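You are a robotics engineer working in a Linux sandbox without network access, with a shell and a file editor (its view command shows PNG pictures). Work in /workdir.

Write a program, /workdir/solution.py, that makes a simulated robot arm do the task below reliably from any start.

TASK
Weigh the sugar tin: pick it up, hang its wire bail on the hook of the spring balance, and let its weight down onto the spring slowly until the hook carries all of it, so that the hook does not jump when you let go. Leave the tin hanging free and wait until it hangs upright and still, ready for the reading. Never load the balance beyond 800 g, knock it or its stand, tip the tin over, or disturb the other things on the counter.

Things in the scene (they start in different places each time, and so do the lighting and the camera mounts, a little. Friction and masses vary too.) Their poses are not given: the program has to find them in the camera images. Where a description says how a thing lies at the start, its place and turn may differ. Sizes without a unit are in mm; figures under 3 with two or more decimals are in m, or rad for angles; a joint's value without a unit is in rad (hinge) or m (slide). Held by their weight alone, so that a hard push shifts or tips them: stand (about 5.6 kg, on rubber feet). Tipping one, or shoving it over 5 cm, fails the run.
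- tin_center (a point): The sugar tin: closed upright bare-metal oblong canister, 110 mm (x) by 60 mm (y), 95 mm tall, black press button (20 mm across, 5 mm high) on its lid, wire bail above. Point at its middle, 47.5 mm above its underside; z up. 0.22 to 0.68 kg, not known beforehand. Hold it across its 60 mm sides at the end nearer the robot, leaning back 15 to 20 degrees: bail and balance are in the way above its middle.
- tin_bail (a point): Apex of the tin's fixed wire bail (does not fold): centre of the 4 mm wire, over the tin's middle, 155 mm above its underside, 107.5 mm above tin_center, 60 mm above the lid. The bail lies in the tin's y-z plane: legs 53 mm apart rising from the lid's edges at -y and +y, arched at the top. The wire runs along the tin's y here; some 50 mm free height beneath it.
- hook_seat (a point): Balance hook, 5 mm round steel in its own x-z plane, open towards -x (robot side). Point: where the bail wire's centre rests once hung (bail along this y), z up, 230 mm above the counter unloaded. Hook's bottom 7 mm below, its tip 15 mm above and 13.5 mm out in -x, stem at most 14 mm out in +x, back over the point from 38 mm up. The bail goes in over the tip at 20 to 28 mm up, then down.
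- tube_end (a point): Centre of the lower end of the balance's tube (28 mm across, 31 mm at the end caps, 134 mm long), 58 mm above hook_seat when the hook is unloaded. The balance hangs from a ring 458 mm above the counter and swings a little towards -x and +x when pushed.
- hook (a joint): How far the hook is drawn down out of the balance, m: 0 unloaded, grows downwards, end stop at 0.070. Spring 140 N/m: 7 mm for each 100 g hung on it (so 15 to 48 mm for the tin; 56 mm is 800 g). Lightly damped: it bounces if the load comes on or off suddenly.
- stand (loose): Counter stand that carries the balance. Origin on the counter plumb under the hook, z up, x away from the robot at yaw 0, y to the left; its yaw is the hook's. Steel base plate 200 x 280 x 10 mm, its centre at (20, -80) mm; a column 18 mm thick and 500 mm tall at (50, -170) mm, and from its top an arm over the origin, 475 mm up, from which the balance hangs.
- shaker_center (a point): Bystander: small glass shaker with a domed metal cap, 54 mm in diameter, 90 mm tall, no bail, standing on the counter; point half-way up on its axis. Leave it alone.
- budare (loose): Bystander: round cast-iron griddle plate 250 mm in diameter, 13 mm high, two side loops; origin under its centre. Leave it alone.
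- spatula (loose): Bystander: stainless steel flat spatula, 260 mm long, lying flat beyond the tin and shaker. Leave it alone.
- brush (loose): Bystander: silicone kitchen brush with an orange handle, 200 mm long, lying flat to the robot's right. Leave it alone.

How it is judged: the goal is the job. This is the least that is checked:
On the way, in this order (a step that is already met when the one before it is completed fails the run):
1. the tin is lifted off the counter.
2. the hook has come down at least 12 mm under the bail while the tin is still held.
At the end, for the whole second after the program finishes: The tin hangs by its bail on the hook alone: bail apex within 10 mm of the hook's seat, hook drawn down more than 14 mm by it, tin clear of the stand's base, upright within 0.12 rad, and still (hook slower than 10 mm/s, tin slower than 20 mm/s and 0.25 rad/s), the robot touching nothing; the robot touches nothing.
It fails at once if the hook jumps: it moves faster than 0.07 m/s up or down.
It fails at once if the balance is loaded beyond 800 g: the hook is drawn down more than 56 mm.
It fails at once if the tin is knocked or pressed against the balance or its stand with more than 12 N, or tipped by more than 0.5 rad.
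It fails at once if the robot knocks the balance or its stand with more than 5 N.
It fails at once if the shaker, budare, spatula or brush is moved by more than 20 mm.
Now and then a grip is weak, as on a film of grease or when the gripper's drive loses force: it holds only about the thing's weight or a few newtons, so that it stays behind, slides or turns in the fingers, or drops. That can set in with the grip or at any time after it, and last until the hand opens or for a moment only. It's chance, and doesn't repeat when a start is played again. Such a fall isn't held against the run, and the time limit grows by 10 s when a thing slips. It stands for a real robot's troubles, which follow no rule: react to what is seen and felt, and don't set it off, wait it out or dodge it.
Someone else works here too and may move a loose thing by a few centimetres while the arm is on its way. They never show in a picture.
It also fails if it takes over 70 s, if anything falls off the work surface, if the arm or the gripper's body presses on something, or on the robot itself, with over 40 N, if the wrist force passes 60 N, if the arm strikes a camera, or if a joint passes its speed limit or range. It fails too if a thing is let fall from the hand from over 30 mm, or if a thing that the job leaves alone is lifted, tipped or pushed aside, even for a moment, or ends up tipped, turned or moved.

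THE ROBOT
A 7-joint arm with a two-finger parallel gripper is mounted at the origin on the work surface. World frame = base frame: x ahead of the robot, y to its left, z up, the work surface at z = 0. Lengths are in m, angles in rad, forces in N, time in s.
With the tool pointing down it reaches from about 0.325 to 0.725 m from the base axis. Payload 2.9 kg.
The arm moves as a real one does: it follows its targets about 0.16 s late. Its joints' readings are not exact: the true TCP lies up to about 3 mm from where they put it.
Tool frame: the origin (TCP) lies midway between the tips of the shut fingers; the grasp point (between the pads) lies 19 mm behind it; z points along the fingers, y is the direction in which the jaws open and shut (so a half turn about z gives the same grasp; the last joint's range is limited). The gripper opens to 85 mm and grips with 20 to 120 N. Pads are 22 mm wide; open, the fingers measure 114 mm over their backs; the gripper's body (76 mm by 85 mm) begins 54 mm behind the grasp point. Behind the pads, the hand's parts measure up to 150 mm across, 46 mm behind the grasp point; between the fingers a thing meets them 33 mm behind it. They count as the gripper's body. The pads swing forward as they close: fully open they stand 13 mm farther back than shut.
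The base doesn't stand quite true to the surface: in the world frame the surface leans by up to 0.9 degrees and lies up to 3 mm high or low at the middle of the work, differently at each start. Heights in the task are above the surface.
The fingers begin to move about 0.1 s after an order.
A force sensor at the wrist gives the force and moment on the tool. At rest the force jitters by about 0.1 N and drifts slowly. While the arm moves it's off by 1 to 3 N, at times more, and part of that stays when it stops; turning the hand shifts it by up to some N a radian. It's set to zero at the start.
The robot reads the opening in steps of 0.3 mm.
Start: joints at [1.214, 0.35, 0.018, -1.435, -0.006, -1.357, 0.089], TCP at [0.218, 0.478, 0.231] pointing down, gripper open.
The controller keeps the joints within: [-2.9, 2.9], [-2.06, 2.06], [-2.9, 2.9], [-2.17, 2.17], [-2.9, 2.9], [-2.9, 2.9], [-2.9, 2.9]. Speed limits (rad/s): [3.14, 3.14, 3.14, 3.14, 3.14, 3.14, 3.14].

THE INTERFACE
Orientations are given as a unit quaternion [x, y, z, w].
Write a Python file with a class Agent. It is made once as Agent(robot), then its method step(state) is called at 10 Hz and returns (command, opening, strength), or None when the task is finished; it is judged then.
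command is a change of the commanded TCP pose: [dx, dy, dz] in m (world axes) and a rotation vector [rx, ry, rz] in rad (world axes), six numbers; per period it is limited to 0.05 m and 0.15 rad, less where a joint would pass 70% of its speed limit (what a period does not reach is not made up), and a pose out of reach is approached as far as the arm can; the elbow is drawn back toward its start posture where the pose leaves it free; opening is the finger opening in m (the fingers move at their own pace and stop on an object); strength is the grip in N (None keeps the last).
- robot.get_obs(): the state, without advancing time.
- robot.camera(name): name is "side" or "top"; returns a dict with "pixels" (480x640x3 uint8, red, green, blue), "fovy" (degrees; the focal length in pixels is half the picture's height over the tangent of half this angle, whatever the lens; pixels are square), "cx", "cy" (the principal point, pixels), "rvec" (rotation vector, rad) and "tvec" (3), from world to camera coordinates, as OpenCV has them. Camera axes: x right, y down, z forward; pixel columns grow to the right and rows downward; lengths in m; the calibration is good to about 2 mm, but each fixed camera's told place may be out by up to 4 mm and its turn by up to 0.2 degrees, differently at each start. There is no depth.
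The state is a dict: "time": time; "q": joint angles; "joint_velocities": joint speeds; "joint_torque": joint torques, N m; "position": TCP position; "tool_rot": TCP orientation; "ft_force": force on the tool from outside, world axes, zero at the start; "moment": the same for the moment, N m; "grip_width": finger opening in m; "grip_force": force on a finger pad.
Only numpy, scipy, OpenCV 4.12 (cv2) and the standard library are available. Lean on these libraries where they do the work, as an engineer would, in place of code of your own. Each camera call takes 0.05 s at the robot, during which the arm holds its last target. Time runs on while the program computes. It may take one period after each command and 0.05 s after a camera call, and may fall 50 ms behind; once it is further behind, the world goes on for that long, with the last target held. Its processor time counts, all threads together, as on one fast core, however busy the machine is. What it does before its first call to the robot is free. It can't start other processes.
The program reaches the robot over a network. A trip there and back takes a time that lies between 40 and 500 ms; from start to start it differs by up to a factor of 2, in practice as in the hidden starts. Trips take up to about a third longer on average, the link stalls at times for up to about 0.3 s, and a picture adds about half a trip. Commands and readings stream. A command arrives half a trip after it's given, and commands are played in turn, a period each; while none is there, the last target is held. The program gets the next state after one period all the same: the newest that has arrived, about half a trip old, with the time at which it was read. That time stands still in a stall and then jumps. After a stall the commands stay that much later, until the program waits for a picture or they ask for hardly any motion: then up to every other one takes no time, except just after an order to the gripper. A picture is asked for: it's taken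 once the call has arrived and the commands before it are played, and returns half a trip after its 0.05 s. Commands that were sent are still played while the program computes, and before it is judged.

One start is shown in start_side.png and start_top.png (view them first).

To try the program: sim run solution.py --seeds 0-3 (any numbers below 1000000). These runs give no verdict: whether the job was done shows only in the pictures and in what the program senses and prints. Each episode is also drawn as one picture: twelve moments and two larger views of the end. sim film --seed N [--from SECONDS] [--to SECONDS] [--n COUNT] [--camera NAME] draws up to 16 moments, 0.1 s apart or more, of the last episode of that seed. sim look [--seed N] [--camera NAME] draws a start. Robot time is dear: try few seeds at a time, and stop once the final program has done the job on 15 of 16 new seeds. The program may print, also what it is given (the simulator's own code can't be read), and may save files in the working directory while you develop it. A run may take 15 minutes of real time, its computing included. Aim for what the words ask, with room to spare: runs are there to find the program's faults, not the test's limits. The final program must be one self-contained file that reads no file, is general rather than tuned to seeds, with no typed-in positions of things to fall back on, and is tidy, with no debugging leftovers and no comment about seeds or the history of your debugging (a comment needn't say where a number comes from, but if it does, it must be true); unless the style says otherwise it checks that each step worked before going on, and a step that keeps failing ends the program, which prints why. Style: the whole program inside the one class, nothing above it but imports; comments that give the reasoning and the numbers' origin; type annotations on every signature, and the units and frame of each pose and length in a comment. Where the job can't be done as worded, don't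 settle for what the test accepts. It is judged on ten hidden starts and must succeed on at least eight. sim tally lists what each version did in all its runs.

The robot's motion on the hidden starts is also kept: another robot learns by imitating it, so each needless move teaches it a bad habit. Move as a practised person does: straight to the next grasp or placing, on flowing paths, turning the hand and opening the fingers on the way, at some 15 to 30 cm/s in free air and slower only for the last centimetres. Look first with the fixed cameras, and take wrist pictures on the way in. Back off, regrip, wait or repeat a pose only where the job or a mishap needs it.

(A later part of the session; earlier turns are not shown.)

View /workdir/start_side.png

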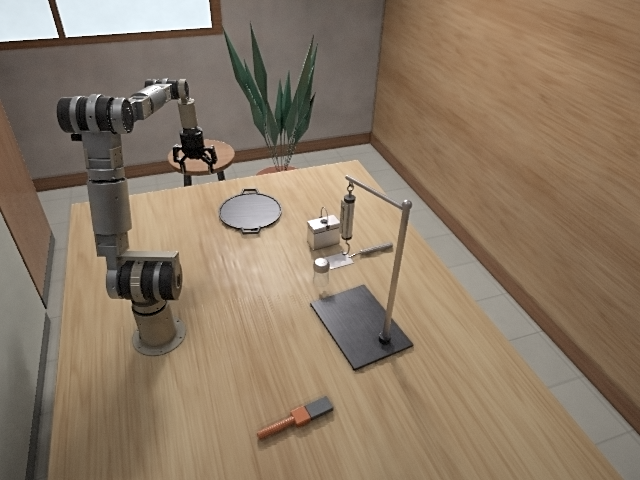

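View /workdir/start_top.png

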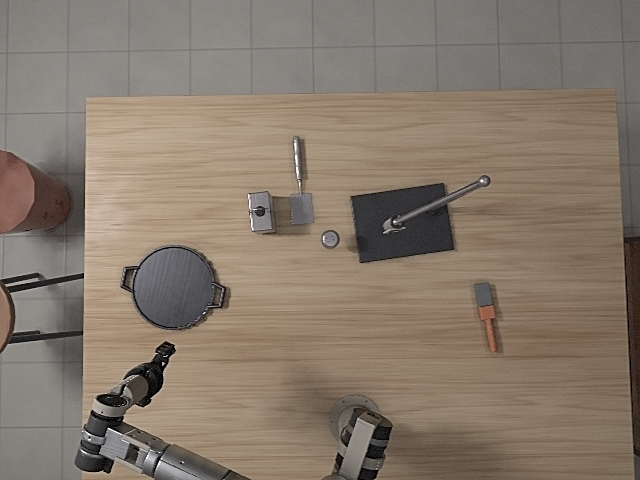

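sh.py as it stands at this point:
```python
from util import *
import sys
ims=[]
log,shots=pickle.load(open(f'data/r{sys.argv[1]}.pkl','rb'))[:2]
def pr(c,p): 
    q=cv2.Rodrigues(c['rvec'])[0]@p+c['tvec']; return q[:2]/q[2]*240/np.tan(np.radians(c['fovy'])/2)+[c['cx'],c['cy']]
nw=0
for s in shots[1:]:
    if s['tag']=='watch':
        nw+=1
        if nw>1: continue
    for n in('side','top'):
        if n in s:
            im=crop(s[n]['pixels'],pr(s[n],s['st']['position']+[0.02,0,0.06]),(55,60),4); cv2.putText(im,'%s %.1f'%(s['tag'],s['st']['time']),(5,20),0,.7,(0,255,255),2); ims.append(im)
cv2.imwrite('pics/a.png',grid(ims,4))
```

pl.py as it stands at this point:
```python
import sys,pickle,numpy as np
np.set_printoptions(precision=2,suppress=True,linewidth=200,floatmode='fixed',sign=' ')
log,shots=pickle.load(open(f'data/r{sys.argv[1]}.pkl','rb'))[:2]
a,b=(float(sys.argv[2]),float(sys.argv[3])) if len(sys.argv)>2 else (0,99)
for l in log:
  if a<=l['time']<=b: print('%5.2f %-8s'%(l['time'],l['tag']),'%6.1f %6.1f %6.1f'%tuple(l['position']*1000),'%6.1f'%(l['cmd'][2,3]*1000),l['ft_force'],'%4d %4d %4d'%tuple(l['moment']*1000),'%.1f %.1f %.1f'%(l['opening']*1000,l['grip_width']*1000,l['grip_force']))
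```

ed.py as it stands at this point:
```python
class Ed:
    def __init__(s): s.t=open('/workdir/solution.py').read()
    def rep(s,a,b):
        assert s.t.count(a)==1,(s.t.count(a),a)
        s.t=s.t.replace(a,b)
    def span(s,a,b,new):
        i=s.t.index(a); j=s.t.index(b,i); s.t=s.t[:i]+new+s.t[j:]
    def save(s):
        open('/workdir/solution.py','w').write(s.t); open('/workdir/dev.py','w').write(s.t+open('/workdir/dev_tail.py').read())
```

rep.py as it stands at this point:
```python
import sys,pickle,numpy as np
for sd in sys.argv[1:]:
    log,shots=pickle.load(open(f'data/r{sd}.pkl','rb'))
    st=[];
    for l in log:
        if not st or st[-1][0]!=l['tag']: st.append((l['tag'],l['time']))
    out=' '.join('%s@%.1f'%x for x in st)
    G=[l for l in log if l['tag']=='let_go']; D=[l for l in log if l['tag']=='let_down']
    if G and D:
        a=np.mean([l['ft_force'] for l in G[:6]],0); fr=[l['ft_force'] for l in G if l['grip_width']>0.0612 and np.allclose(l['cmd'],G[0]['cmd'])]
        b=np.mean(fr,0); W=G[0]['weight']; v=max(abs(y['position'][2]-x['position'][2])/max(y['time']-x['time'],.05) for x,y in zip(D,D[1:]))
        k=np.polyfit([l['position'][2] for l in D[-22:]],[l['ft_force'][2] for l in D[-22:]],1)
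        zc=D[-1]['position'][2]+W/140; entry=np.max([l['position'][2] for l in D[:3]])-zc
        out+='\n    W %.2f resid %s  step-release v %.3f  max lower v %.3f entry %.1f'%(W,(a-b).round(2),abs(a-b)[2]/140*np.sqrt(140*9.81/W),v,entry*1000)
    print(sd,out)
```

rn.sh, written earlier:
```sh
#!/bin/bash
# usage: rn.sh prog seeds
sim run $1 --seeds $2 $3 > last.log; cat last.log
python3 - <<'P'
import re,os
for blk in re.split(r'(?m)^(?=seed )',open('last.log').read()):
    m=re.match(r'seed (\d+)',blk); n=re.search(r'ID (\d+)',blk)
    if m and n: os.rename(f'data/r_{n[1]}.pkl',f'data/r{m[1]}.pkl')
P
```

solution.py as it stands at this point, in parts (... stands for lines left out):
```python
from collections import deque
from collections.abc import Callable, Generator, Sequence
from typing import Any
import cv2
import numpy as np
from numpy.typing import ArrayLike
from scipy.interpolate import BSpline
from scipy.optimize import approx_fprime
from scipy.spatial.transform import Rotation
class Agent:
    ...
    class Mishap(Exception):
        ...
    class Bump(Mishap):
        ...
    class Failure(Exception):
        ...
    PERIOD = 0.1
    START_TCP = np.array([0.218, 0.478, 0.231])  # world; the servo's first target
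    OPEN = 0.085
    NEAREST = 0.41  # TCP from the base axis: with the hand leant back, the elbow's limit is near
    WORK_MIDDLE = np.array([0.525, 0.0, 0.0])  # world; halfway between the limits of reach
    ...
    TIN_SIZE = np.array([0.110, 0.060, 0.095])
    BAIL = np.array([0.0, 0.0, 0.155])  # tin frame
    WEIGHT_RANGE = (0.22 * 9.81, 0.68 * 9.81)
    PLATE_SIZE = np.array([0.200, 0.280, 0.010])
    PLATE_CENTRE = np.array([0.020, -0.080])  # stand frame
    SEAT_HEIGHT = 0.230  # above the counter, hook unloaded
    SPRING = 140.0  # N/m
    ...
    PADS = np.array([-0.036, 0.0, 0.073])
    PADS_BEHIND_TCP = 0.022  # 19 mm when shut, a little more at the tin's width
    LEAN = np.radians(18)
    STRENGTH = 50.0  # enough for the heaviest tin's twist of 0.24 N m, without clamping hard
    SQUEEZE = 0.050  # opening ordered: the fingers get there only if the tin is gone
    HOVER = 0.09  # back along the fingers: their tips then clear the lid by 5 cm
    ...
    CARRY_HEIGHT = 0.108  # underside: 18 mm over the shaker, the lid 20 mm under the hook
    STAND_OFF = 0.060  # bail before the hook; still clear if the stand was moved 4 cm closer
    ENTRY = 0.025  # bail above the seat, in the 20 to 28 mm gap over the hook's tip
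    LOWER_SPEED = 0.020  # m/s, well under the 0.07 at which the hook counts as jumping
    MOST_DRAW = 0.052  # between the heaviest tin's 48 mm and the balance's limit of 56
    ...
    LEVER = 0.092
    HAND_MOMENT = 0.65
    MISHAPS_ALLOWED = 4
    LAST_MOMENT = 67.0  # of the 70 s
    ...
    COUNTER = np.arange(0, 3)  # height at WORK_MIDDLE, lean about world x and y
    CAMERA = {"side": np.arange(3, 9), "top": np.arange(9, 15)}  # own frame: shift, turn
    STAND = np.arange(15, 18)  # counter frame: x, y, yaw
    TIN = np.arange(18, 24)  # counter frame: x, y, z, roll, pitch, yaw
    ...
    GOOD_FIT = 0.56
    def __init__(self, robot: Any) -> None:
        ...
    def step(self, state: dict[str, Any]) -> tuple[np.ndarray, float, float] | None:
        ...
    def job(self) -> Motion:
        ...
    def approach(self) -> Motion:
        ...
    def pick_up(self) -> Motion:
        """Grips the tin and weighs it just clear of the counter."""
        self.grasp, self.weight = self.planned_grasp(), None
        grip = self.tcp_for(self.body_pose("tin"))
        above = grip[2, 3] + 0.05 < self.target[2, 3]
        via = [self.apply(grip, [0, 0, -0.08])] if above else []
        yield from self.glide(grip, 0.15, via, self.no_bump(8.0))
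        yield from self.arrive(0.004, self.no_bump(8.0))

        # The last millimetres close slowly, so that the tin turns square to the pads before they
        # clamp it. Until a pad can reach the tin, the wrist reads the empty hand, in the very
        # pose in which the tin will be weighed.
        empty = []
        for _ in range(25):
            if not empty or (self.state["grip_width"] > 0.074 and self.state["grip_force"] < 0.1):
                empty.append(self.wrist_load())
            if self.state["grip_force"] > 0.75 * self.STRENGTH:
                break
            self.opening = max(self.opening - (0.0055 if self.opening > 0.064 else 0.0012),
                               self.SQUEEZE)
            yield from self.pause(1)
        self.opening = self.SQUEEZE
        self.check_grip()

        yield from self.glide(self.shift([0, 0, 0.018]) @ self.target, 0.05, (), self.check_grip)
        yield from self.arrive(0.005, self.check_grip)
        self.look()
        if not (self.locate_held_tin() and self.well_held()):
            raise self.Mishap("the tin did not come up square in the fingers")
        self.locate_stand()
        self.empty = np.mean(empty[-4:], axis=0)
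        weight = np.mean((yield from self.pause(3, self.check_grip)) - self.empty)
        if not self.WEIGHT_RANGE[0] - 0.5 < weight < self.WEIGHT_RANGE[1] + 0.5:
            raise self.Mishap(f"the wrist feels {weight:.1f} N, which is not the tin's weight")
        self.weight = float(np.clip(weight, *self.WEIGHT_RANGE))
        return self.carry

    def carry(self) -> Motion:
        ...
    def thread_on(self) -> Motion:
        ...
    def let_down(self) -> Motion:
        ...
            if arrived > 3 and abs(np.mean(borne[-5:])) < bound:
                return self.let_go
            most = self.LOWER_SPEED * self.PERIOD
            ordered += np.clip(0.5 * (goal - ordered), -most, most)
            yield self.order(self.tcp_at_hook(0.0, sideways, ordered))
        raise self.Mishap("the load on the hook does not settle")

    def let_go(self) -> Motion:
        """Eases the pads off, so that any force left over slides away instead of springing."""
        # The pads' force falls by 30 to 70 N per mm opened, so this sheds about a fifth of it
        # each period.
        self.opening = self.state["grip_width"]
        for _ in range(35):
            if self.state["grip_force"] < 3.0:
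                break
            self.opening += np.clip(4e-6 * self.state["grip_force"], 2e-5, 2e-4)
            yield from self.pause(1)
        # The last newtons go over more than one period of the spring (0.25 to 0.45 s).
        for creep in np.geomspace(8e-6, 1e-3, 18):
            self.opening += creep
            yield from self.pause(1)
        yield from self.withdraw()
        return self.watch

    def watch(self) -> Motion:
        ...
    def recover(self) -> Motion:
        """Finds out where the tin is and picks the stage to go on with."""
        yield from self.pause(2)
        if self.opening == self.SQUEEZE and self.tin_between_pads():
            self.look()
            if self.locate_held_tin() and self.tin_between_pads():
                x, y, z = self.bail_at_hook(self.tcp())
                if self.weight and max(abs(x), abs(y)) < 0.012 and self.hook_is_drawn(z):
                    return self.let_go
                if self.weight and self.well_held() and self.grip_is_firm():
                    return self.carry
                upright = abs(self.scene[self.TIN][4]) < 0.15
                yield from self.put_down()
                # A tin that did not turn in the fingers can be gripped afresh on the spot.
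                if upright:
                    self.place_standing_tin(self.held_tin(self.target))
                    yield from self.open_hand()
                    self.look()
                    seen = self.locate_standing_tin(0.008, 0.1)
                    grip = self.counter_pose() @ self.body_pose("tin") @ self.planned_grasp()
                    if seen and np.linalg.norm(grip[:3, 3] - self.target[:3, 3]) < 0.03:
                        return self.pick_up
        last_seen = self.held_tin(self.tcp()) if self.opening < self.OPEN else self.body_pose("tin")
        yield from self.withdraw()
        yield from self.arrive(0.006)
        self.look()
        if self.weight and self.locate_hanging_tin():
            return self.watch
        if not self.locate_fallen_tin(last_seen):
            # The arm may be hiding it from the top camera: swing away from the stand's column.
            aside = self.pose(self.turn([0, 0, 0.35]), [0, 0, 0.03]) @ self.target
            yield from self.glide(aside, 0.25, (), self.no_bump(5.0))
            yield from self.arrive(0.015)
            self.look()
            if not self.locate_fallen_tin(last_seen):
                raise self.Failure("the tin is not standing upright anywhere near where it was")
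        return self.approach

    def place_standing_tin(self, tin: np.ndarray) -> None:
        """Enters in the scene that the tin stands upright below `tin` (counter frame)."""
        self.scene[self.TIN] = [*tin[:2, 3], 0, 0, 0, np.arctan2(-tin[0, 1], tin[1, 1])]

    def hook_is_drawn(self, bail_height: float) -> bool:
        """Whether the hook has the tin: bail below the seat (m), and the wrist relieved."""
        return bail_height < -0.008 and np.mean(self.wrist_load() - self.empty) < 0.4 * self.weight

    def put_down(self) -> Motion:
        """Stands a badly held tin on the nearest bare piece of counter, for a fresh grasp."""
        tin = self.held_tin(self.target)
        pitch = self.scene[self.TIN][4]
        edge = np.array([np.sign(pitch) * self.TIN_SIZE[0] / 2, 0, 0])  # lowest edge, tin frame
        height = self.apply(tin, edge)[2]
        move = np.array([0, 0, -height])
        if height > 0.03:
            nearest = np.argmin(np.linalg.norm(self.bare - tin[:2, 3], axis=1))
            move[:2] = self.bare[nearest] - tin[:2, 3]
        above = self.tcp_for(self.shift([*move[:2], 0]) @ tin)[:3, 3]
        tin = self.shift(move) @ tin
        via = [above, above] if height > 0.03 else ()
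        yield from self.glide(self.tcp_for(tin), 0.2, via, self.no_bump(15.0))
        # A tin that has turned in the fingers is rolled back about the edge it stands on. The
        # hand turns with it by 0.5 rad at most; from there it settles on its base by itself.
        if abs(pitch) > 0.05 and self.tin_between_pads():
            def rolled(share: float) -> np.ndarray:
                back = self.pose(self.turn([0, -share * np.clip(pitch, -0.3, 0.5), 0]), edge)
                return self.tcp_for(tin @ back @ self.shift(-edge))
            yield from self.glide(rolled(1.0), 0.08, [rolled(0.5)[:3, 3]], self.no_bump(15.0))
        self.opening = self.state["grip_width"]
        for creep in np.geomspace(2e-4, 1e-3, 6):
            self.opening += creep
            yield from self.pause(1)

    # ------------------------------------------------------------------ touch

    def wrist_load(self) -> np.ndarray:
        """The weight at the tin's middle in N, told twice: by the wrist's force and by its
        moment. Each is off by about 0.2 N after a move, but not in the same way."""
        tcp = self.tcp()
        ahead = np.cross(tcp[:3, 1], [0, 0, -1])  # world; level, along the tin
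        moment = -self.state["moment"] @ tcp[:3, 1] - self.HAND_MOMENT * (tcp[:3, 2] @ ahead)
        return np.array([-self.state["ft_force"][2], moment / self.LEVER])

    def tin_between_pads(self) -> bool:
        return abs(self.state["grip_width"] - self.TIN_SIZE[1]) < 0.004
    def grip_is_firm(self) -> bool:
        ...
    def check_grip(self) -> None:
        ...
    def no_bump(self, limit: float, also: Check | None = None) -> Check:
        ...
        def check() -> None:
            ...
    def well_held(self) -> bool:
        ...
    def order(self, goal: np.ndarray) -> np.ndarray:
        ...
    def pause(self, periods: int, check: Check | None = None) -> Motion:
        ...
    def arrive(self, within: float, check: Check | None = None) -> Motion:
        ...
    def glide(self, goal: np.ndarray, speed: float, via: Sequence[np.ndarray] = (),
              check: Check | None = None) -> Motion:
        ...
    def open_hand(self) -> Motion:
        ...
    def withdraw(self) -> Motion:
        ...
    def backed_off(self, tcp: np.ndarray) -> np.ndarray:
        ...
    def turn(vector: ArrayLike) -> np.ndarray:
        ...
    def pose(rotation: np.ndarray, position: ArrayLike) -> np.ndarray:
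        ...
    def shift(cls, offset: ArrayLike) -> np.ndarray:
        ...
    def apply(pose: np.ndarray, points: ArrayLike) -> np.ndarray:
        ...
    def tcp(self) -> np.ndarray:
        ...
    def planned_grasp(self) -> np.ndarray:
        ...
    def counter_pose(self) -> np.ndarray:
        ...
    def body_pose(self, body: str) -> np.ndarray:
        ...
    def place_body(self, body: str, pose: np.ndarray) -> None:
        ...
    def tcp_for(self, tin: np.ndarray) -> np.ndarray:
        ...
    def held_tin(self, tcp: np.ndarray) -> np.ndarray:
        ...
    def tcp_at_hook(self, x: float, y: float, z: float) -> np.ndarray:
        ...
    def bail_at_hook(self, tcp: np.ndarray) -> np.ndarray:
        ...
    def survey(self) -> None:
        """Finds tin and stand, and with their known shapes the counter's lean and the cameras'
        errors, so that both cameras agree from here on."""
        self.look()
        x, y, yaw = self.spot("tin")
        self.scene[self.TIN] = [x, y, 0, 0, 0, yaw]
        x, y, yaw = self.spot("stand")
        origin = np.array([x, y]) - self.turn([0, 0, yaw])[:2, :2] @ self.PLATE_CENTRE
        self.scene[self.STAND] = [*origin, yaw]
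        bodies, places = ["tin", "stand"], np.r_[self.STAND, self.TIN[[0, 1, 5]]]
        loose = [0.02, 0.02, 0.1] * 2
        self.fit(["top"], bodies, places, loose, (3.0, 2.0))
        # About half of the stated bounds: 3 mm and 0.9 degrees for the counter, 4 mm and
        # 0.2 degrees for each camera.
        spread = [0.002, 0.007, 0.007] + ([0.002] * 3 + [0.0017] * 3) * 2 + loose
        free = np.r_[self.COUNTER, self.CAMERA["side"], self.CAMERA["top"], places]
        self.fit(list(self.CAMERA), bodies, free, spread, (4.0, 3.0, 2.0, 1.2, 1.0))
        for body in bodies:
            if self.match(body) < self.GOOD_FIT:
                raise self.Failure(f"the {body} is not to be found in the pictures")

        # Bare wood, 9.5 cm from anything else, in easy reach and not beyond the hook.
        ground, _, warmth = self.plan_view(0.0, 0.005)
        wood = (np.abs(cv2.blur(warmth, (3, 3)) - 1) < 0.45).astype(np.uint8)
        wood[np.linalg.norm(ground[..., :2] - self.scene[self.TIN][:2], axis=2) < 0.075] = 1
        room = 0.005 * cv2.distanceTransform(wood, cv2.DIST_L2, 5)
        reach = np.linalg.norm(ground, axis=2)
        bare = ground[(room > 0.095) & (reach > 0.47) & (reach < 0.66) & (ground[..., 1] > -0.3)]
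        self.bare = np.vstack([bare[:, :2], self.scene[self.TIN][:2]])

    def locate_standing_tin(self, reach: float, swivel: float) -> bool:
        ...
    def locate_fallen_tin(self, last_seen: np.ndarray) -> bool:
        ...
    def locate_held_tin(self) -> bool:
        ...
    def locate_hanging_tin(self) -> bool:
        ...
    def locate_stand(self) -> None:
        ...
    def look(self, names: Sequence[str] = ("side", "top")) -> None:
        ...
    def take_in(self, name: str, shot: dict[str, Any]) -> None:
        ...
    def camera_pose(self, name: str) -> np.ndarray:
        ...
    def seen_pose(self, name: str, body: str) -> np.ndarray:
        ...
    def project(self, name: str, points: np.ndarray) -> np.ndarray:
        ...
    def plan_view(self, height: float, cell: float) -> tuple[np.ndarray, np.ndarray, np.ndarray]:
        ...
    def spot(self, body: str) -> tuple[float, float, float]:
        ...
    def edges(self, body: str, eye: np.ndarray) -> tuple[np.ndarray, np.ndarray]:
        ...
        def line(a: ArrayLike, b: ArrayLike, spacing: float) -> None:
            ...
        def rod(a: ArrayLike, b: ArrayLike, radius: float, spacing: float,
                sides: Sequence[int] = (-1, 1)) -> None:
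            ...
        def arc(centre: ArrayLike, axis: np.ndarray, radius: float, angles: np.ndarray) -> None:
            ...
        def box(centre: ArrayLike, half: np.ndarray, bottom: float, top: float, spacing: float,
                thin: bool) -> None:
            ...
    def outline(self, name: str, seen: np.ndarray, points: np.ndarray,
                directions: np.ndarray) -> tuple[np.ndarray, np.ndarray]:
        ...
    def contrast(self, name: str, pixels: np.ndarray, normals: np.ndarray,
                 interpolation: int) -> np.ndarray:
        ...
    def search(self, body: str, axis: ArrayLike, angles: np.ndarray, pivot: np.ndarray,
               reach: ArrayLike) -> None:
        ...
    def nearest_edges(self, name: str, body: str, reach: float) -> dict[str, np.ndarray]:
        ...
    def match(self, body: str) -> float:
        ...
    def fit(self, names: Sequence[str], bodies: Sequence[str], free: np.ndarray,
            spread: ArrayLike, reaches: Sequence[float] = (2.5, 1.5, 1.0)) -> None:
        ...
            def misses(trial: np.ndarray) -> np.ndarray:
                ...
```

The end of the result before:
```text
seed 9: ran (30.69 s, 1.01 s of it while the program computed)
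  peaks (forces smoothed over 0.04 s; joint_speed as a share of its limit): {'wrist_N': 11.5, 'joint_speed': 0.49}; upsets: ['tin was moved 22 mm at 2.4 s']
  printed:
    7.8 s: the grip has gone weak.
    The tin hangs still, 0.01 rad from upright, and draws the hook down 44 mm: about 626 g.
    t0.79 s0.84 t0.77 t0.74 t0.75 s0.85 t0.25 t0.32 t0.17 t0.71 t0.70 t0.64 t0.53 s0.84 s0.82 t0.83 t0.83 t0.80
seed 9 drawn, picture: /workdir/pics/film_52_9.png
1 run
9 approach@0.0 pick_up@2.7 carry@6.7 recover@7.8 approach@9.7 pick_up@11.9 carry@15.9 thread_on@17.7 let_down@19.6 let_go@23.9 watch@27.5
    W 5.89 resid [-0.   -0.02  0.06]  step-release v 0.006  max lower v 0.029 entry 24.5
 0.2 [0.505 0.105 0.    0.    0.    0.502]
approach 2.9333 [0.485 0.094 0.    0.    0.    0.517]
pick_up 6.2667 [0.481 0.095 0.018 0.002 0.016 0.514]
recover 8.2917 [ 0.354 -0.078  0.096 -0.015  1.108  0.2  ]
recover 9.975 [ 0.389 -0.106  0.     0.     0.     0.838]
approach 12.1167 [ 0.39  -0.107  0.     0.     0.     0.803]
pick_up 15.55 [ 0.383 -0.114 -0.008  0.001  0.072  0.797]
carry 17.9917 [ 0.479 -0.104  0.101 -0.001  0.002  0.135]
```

```bash
cd /workdir; sim run solution.py --seeds 100-107 | tee f1.log
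```

```text
seed 100: ran (21.89 s, 0.37 s of it while the program computed)
  peaks (forces smoothed over 0.04 s; joint_speed as a share of its limit): {'wrist_N': 6.75, 'joint_speed': 0.21}
  printed:
    The tin hangs still, 0.03 rad from upright, and draws the hook down 40 mm: about 565 g.
seed 101: ran (22.73 s, 0.34 s of it while the program computed)
  peaks (forces smoothed over 0.04 s; joint_speed as a share of its limit): {'wrist_N': 8.42, 'joint_speed': 0.31}
  printed:
    The tin hangs still, 0.01 rad from upright, and draws the hook down 45 mm: about 644 g.
seed 102: ran (25.05 s, 0.36 s of it while the program computed)
  peaks (forces smoothed over 0.04 s; joint_speed as a share of its limit): {'wrist_N': 9.66, 'joint_speed': 0.48}; upsets: ['tin was moved 26 mm at 2.0 s']
  printed:
    The tin hangs still, 0.02 rad from upright, and draws the hook down 24 mm: about 337 g.
seed 103: ran (22.89 s, 0.35 s of it while the program computed)
  peaks (forces smoothed over 0.04 s; joint_speed as a share of its limit): {'wrist_N': 11.58, 'joint_speed': 0.39}; upsets: ['tin was moved 18 mm at 2.2 s']
  printed:
    The tin hangs still, 0.00 rad from upright, and draws the hook down 30 mm: about 425 g.
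seed 104: ran (21.67 s, 0.34 s of it while the program computed)
  peaks (forces smoothed over 0.04 s; joint_speed as a share of its limit): {'wrist_N': 6.81, 'joint_speed': 0.15}
  printed:
    The tin hangs still, 0.01 rad from upright, and draws the hook down 30 mm: about 422 g.
seed 105: ran (21.44 s, 0.33 s of it while the program computed)
  peaks (forces smoothed over 0.04 s; joint_speed as a share of its limit): {'wrist_N': 11.0, 'joint_speed': 0.18}; upsets: ['tin was moved 29 mm at 2.1 s']
  printed:
    The tin hangs still, 0.02 rad from upright, and draws the hook down 22 mm: about 318 g.
seed 106: ran (17.82 s, 0.58 s of it while the program computed)
  peaks (forces smoothed over 0.04 s; joint_speed as a share of its limit): {'wrist_N': 18.94, 'joint_speed': 0.38}
  printed:
    10.3 s: the tin has shifted in the fingers.
    13.0 s: the wrist feels a force that should not be there.
    14.8 s: the wrist feels a force that should not be there.
    15.6 s: the wrist feels a force that should not be there.
    Giving up: the wrist feels a force that should not be there, and that makes 5 mishaps.
seed 107: ran (23.13 s, 0.35 s of it while the program computed)
  peaks (forces smoothed over 0.04 s; joint_speed as a share of its limit): {'wrist_N': 9.41, 'joint_speed': 0.24}
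  printed:
    The tin hangs still, 0.01 rad from upright, and draws the hook down 42 mm: about 599 g.
seed 100 drawn, picture: /workdir/pics/film_60_100.png
seed 101 drawn, picture: /workdir/pics/film_60_101.png
seed 102 drawn, picture: /workdir/pics/film_60_102.png
seed 103 drawn, picture: /workdir/pics/film_60_103.png
seed 104 drawn, picture: /workdir/pics/film_60_104.png
seed 105 drawn, picture: /workdir/pics/film_60_105.png
seed 106 drawn, picture: /workdir/pics/film_60_106.png
seed 107 drawn, picture: /workdir/pics/film_60_107.png
8 run
```

```bash
cd /workdir; sim film --seed 106 --from 7 --to 17.5 --n 16 --camera side
```

View /workdir/pics/film_60_106.png

```text
picture: /workdir/pics/part_0_106.png
```

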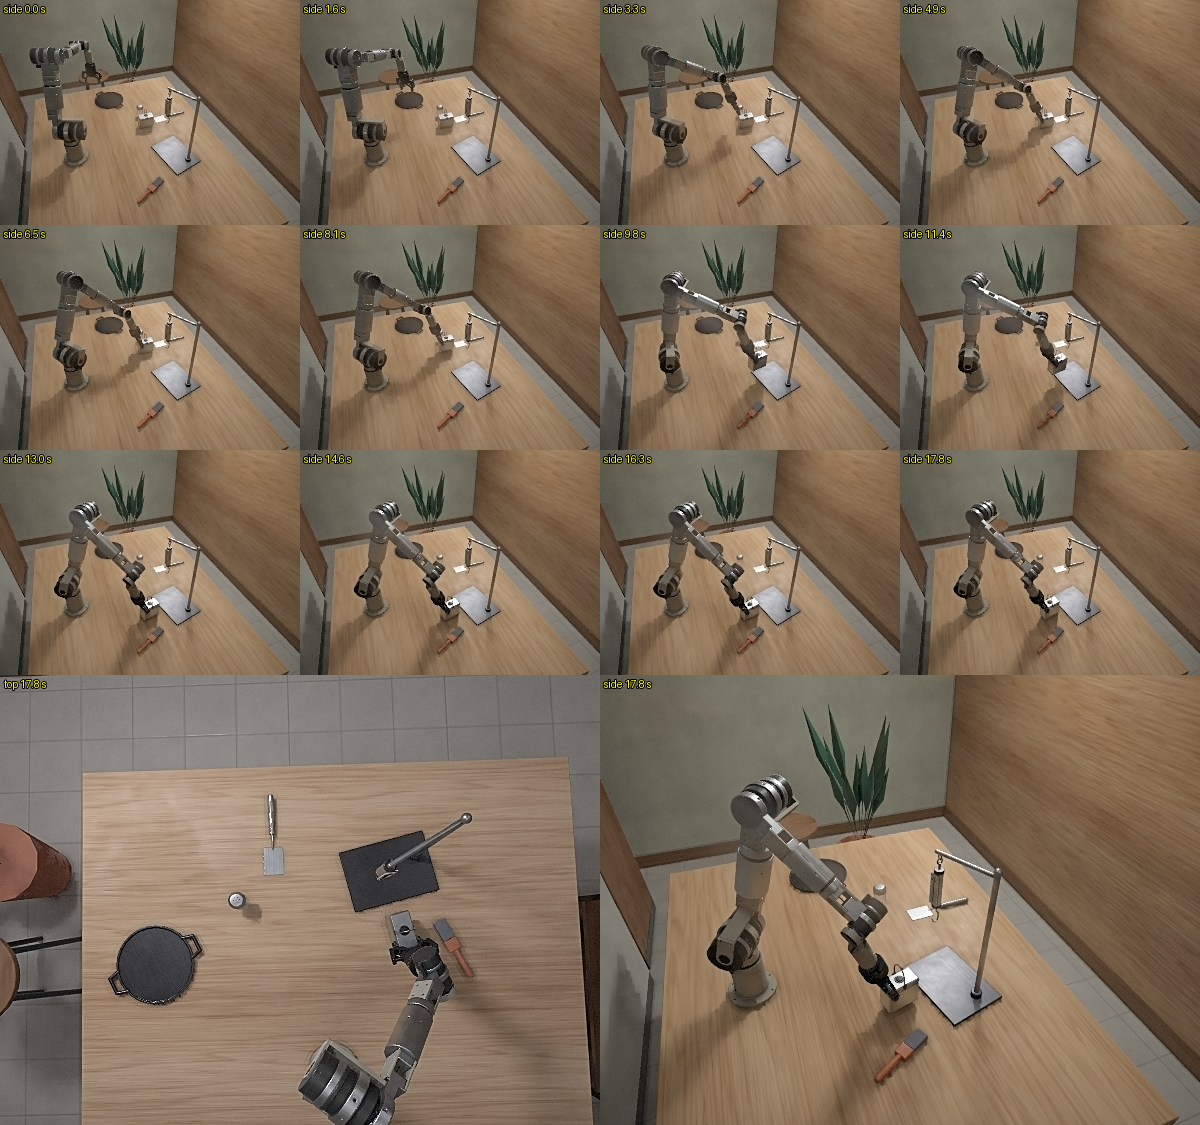

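View /workdir/pics/part_0_106.png

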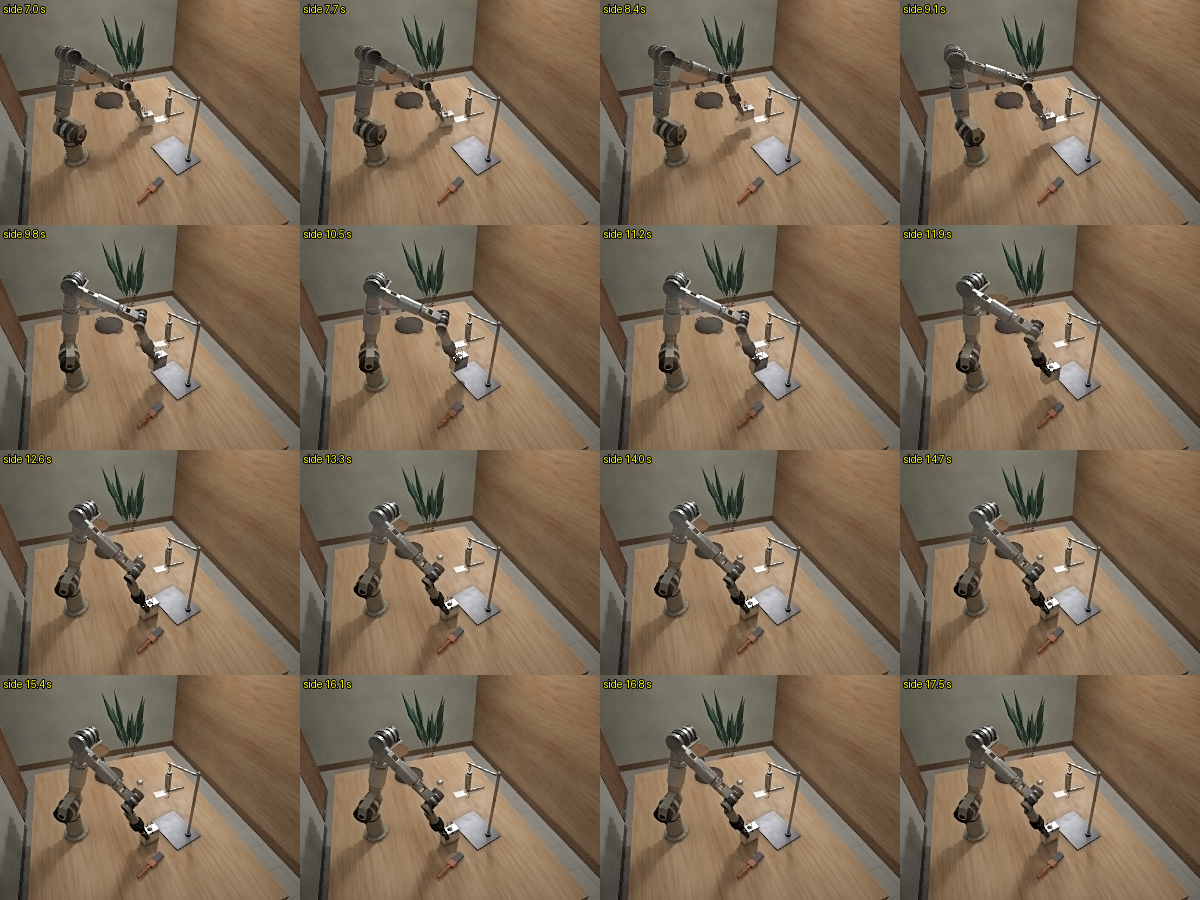

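```bash
cd /workdir; ./rn.sh dev.py 106; python3 - <<'E'
import pickle,numpy as np
np.set_printoptions(precision=3,suppress=True,linewidth=200)
l,s=pickle.load(open(f'/workdir/data/r106.pkl','rb'))
for x in s[:8]: print(x['tag'],x['st']['time'],x['fit_tin'][18:] if 'fit_tin' in x else '',x['grasp'][:3,3])
pickle.dump((l,s[:7]),open('data/r999.pkl','wb'))
E
python3 sh.py 999; python3 pl.py 106 4.5 14 | awk 'NR%2==0'
```

View /workdir/pics/a.png

```text
seed 106: ran (21.73 s, 0.33 s of it while the program computed)
  peaks (forces smoothed over 0.04 s; joint_speed as a share of its limit): {'wrist_N': 10.14, 'joint_speed': 0.37}
  printed:
    The tin hangs still, 0.02 rad from upright, and draws the hook down 14 mm: about 193 g.
    t0.71 s0.85 t0.70 t0.79 t0.79 s0.85 s0.82 t0.88 t0.89 t0.87
    ID 1799216171137630922
seed 106 drawn, picture: /workdir/pics/film_61_106.png
1 run
 0.2333 [ 0.529  0.141  0.     0.     0.    -0.023] [-0.029  0.     0.052]
approach 3.325 [ 0.529  0.141  0.     0.     0.    -0.02 ] [-0.029  0.     0.052]
pick_up 7.7333 [ 0.531  0.14   0.018 -0.    -0.01  -0.019] [-0.029  0.     0.052]
carry 10.6667 [ 0.517 -0.142  0.104  0.001  0.009  0.247] [-0.029  0.     0.052]
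watch 18.9917 [ 0.576 -0.128  0.063 -0.     0.007  0.243] [-0.029  0.001  0.049]
watch 19.1  [-0.029  0.001  0.049]
watch 19.3833  [-0.029  0.001  0.049]
watch 19.5167  [-0.029  0.001  0.049]
 4.62 pick_up   494.0  141.9   67.6   51.4 [-0.03 -0.10 -0.24]   12  224    0 85.0 84.9 0.0
 4.83 pick_up   498.6  140.0   55.3   51.4 [ 0.00 -0.17  0.16]    0  233    1 85.0 84.9 0.0
 5.03 pick_up   500.3  138.1   52.2   51.4 [ 0.30 -0.67  0.28]  -43  201   -6 74.0 84.9 0.0
 5.22 pick_up   499.9  140.2   51.7   51.4 [ 0.04 -0.02  0.22]    1  223    9 63.0 84.9 0.0
 5.42 pick_up   499.5  140.8   51.4   51.4 [-0.07  0.04  0.23]    0  218   10 60.6 79.6 0.0
 5.62 pick_up   499.4  141.2   51.3   51.4 [-0.09 -0.07  0.32]   -4  225    5 58.2 68.6 0.0
 5.83 pick_up   499.4  142.0   51.2   51.4 [-0.17  0.09  0.25]   -4  230    5 55.8 61.8 0.0
 6.03 pick_up   499.5  142.5   51.4   51.4 [-0.95 -0.62  4.16]  -38  196  -43 53.4 59.7 24.4
 6.22 pick_up   499.7  142.7   51.5   52.6 [-1.30 -0.55  7.68]  161  195   -5 50.0 59.4 55.0
 6.42 pick_up   499.8  142.7   51.4   58.3 [-1.96 -0.68  8.98]  154  239    6 50.0 59.4 55.2
 6.62 pick_up   499.9  142.7   51.5   65.8 [-2.54 -0.79  9.83]  168  255   12 50.0 59.4 55.3
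 6.83 pick_up   499.0  142.4   51.6   69.1 [ 0.23 -0.03 -1.21]   51  282    8 50.0 59.4 54.4
 7.03 pick_up   496.3  140.9   56.9   69.4 [ 0.21 -0.00 -2.31]    0  415    6 50.0 59.4 54.3
 7.22 pick_up   497.8  141.5   64.9   69.4 [-0.18  0.01 -2.09]   13  401   11 50.0 59.4 54.3
 8.01 pick_up   499.5  141.3   69.6   69.4 [ 0.07  0.17 -2.15]   18  425    8 50.0 59.4 54.3
 8.21 carry     499.8  141.4   69.8   76.0 [-0.01 -0.00 -2.24]    7  419    9 50.0 59.4 54.3
 8.41 carry     499.1  141.0   72.2  106.0 [ 0.43  0.05 -2.83]   12  439   -2 50.0 59.4 54.3
 8.61 carry     499.0  140.8   90.1  150.9 [-0.42 -0.53 -3.39]   25  440    5 50.0 59.4 54.3
 8.81 carry     497.8  137.9  127.2  158.8 [ 0.32  0.35 -2.34]    1  402   14 50.0 59.4 54.3
 9.01 carry     494.3  116.1  158.4  158.6 [ 0.90  1.00 -0.40]   10  235   29 50.0 59.4 54.3
 9.21 carry     482.0   74.0  163.1  158.3 [ 0.80  0.53 -1.41]  -39  417    3 50.0 59.4 54.3
 9.41 carry     470.2   28.0  163.4  156.9 [ 0.63  0.07 -1.84]  -54  373    8 50.0 59.4 54.4
 9.61 carry     460.8  -18.8  161.2  154.5 [ 0.64 -0.32 -2.91]  -65  479    7 50.0 59.4 54.4
 9.81 carry     461.8  -65.3  159.9  151.8 [-0.10  0.72 -1.65]  -59  425    6 50.0 59.4 54.3
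10.01 carry     471.8 -112.0  157.9  150.5 [ 0.41 -0.57 -2.23]  -98  422   -8 50.0 59.4 54.3
10.21 carry     481.8 -141.9  155.8  150.4 [ 0.56  0.14 -2.00] -114  407  -18 50.0 59.4 54.4
10.41 thread_on  486.0 -149.1  153.3  150.0 [ 0.43 -0.31 -1.98] -104  407   -8 50.0 59.4 54.4
10.95 thread_on  488.5 -145.0  150.7  147.8 [-0.05 -0.48 -2.32]  -97  416   17 50.0 59.4 54.4
11.15 thread_on  490.0 -146.7  150.2  147.3 [ 0.27 -0.10 -1.35] -114  384    6 50.0 59.4 54.4
11.35 thread_on  495.2 -144.9  146.7  147.5 [-0.08 -0.17 -2.20] -100  422   -8 50.0 59.4 54.4
11.55 thread_on  508.5 -142.5  147.3  147.6 [ 0.09 -0.05 -1.95]  -91  415    3 50.0 59.4 54.4
11.75 thread_on  522.5 -139.8  147.8  147.7 [ 0.09 -0.20 -2.26]  -85  418  -12 50.0 59.4 54.4
11.95 thread_on  534.9 -136.7  148.0  147.8 [ 0.31 -0.10 -1.94]  -88  405    8 50.0 59.4 54.4
12.15 let_down  542.7 -134.6  148.0  145.8 [ 0.24  0.09 -1.75]  -93  411    2 50.0 59.4 54.4
12.35 let_down  545.0 -134.0  148.0  141.8 [ 0.04 -0.02 -2.02]  -95  402    6 50.0 59.4 54.4
12.55 let_down  545.9 -133.7  147.0  137.8 [-0.23  0.04 -2.02]  -76  430   11 50.0 59.4 54.4
12.75 let_down  547.0 -134.1  143.7  133.8 [ 0.23 -0.02 -1.63]  -83  423   16 50.0 59.4 54.4
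12.95 let_down  546.0 -133.9  138.6  129.8 [-0.07  0.06 -1.87]  -91  409   15 50.0 59.4 54.4
13.15 let_down  545.7 -133.8  134.3  125.8 [ 0.14  0.19 -1.66]  -89  422    6 50.0 59.4 54.4
13.35 let_down  545.6 -133.8  130.2  121.8 [ 0.09  0.34 -2.09]  -87  395    0 50.0 59.4 54.4
13.55 let_down  545.6 -133.8  126.1  117.8 [ 0.09  0.04 -1.72] -104  429   34 50.0 59.4 54.4
13.75 let_down  545.8 -133.9  122.2  113.8 [-0.21 -0.09 -1.17]  -97  376    7 50.0 59.4 54.4
13.95 let_down  545.9 -133.9  118.3  109.8 [ 0.12  0.02 -0.72]  -89  319  -18 50.0 59.4 54.4
```

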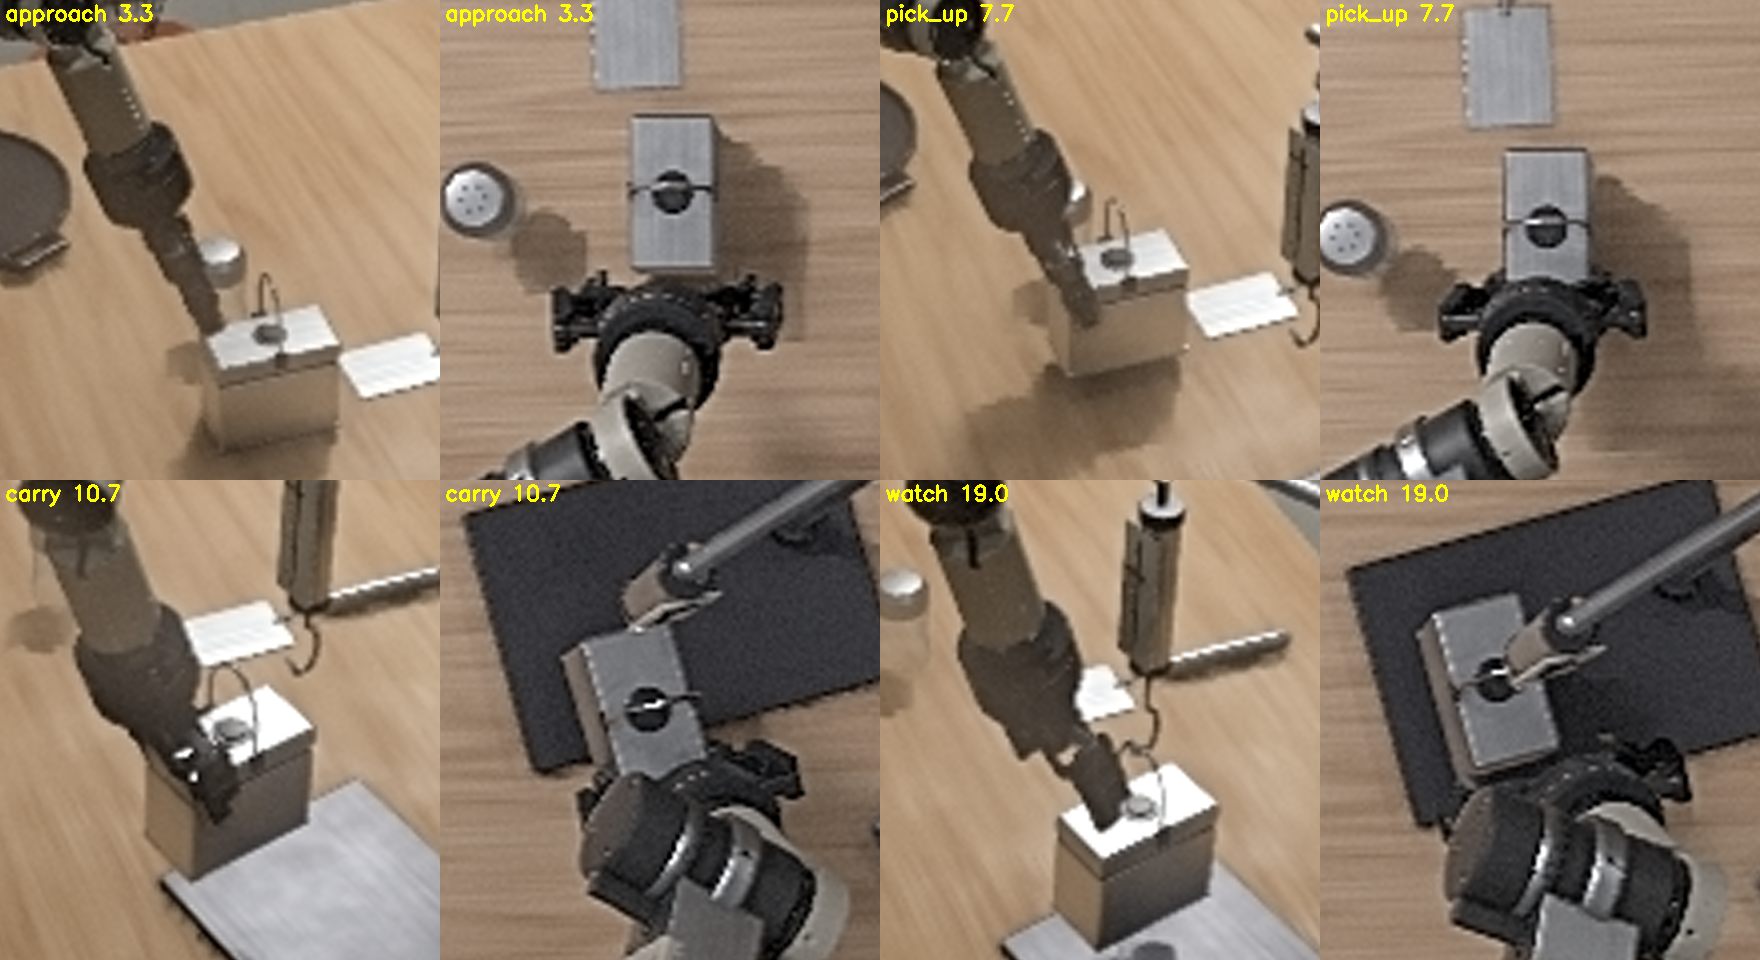

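```bash
cd /workdir; python3 - <<'E'
from ed import Ed
e=Ed(); rep=e.rep
e.span("    def let_go(self)","        # The pads' force falls",'''    def let_go(self) -> Motion:
        """Leaves the tin on the hook."""
        yield from self.ease_off()
        yield from self.withdraw()
        return self.watch

    def ease_off(self) -> Motion:
        """Eases the pads off, so that any force left over slides away instead of springing."""
''')
rep("""            yield from self.pause(1)
        yield from self.withdraw()
        return self.watch
""","""            yield from self.pause(1)
""")
e.span("    def put_down(self)","    # ------------------------------------------------------------------ touch",'''    def put_down(self) -> Motion:
        """Stands a badly held tin on the nearest bare piece of counter, for a fresh grasp."""
        pitch = self.scene[self.TIN][4]
        edge = np.array([np.sign(pitch) * self.TIN_SIZE[0] / 2, 0, 0])  # lowest edge, tin frame
        tin, via = self.held_tin(self.target), []
        height = self.apply(tin, edge)[2]
        # Aim 2 mm short, as good as the pictures are, so as not to press on the counter.
        move = np.array([0, 0, min(0.002 - height, 0)])
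        if height > 0.03:
            nearest = np.argmin(np.linalg.norm(self.bare - tin[:2, 3], axis=1))
            move[:2] = self.bare[nearest] - tin[:2, 3]
            # Only a longer way can lead over the shaker.
            rise = max(self.CARRY_HEIGHT - height, 0) if np.hypot(*move[:2]) > 0.1 else 0
            via = [self.tcp_for(self.shift([*share * move[:2], rise]) @ tin)[:3, 3]
                   for share in (0, 0.2, 0.9, 1)]
        tin = self.shift(move) @ tin
        try:
            yield from self.glide(self.tcp_for(tin), 0.18, via, self.no_bump(8.0))
            yield from self.arrive(0.004, self.no_bump(8.0))
            # From a pitch of 0.35 rad the tin's weight brings it back onto its base. Beyond
            # that the hand first rolls it back about the edge it stands on.
            if pitch > 0.35:
                back = self.pose(self.turn([0, -min(pitch - 0.35, 0.5), 0]), edge)
                yield from self.glide(self.tcp_for(tin @ back @ self.shift(-edge)), 0.08, (),
                                      self.no_bump(8.0))
        except self.Bump:
            if self.apply(self.held_tin(self.tcp()), edge)[2] > 0.02:
                raise
            yield self.order(self.tcp())  # that was the counter
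        if abs(pitch) > 0.1 and self.grip_is_firm():
            yield from self.ease_off()

''')
rep("in easy reach and not beyond the hook.","and in easy reach.")
rep("self.opening == self.SQUEEZE and self.tin_between_pads():\n            self.look()","self.opening == self.SQUEEZE and self.tin_between_pads():\n            self.look()")
e.save()
E
for c in "0.3 1" "0.6 3"; do set -- $c; cat dev.py > inj.py; cat >> inj.py <<E

Dev=Agent
class Agent(Dev):
    LEAN=np.radians(18)+$1
    first=True
    def carry(s):
        if s.first: s.first=False; s.LEAN=np.radians(18); s.grasp=s.planned_grasp(); s.weight=s.weight
        return (yield from super().carry())
    def wrist_load(s):
        w=super().wrist_load()
        return w[[0,0]] if s.first else w
E
./rn.sh inj.py $2 | grep -v ID; python3 rep.py $2; done
```

```text
seed 1: ran (35.85 s, 0.96 s of it while the program computed)
  peaks (forces smoothed over 0.04 s; joint_speed as a share of its limit): {'wrist_N': 7.85, 'joint_speed': 0.42}
  printed:
    9.8 s: the tin has shifted in the fingers.
    The tin hangs still, 0.01 rad from upright, and draws the hook down 37 mm: about 528 g.
    t0.72 s0.83 t0.75 t0.81 t0.81 s0.82 s0.80 t0.33 t0.73 t0.72 t0.72 t0.18 t0.78 t0.79 t0.71 t0.62 s0.81 s0.80 t0.73 t0.74 t0.76
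seed 1 drawn, picture: /workdir/pics/film_62_1.png
1 run
1 approach@0.0 pick_up@3.0 carry@7.0 recover@9.5 approach@16.0 pick_up@17.4 carry@21.4 thread_on@22.9 let_down@24.6 let_go@28.7 watch@32.7
    W 5.40 resid [ 0.12 -0.27 -0.21]  step-release v 0.024  max lower v 0.028 entry 23.6
seed 3: ran (38.03 s, 1.09 s of it while the program computed)
  peaks (forces smoothed over 0.04 s; joint_speed as a share of its limit): {'wrist_N': 8.4, 'joint_speed': 0.74}; upsets: ['tin was moved 25 mm at 2.4 s']
  printed:
    11.5 s: the tin has shifted in the fingers.
    The tin hangs still, 0.00 rad from upright, and draws the hook down 35 mm: about 496 g.
    t0.85 s0.82 t0.81 t0.89 t0.89 s0.82 s0.81 t0.33 t0.69 t0.69 t0.69 t0.13 t0.82 t0.84 t0.80 t0.80 s0.81 s0.79 t0.78 t0.78 t0.77
seed 3 drawn, picture: /workdir/pics/film_63_3.png
1 run
3 approach@0.0 pick_up@3.5 carry@7.5 recover@11.1 approach@18.4 pick_up@20.1 carry@24.2 thread_on@25.8 let_down@27.5 let_go@31.0 watch@34.7
    W 4.91 resid [ 0.12  0.05 -0.03]  step-release v 0.003  max lower v 0.028 entry 24.2
```

View /workdir/pics/film_63_3.png

```bash
cd /workdir; python3 - <<'E'
import pickle,numpy as np
np.set_printoptions(precision=3,suppress=True,linewidth=200)
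l,s=pickle.load(open(f'data/r3.pkl','rb'))
v=np.array([abs(x['joint_velocities']).max() for x in l]); i=v.argmax()
for x in l[max(i-5,0):i+4]: print('%.2f'%x['time'],x['tag'],x['position'],x['cmd'][:3,3],x['q'],x['joint_velocities'])
E
```

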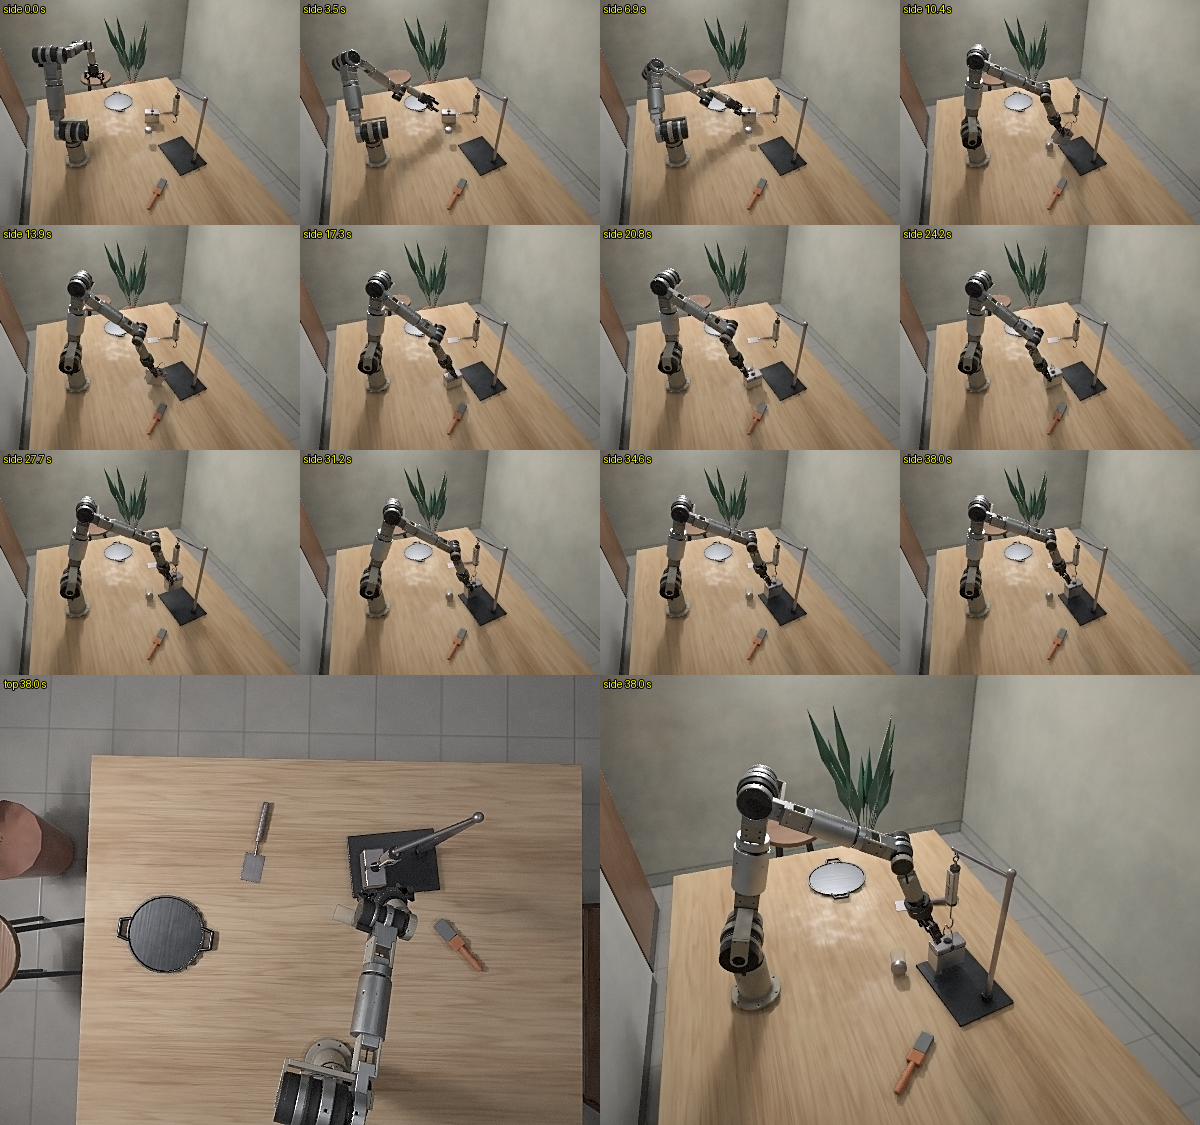

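```text
8.49 carry [0.521 0.148 0.139] [0.498 0.052 0.148] [ 1.337  0.539 -0.854 -2.126 -0.933 -0.239  1.748] [-0.558 -0.777  0.167 -0.282  0.282  0.083 -1.279]
8.60 carry [0.516 0.119 0.142] [0.495 0.028 0.15 ] [ 1.277  0.465 -0.84  -2.149 -0.862 -0.234  1.578] [-0.514 -0.6    0.085 -0.137  0.953 -0.028 -1.788]
8.70 carry [0.511 0.098 0.144] [0.494 0.004 0.152] [ 1.224  0.405 -0.822 -2.157 -0.752 -0.238  1.383] [-0.625 -0.603  0.282 -0.029  1.148 -0.06  -2.049]
8.80 carry [0.506 0.079 0.145] [ 0.495 -0.021  0.153] [ 1.146  0.34  -0.778 -2.158 -0.637 -0.256  1.184] [-0.977 -0.71   0.646 -0.001  1.077 -0.272 -2.217]
8.90 carry [0.5   0.057 0.144] [ 0.497 -0.045  0.153] [ 1.01   0.267 -0.689 -2.158 -0.531 -0.288  0.97 ] [-1.595 -0.693  1.012 -0.013  1.061 -0.415 -2.125]
9.00 carry [0.494 0.029 0.143] [ 0.501 -0.069  0.153] [ 0.84   0.209 -0.584 -2.153 -0.417 -0.33   0.748] [-1.733 -0.467  1.033  0.149  1.186 -0.406 -2.293]
9.10 carry [0.493 0.006 0.144] [ 0.507 -0.091  0.153] [ 0.678  0.174 -0.489 -2.131 -0.292 -0.372  0.523] [-1.5   -0.231  0.87   0.288  1.297 -0.447 -2.2  ]
9.20 carry [ 0.493 -0.012  0.145] [ 0.512 -0.109  0.152] [ 0.536  0.161 -0.412 -2.096 -0.161 -0.422  0.304] [-1.346 -0.034  0.66   0.416  1.298 -0.552 -2.161]
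9.30 carry [ 0.495 -0.031  0.147] [ 0.516 -0.121  0.151] [ 0.404  0.163 -0.354 -2.048 -0.035 -0.482  0.092] [-1.302  0.091  0.471  0.548  1.142 -0.623 -2.008]
```

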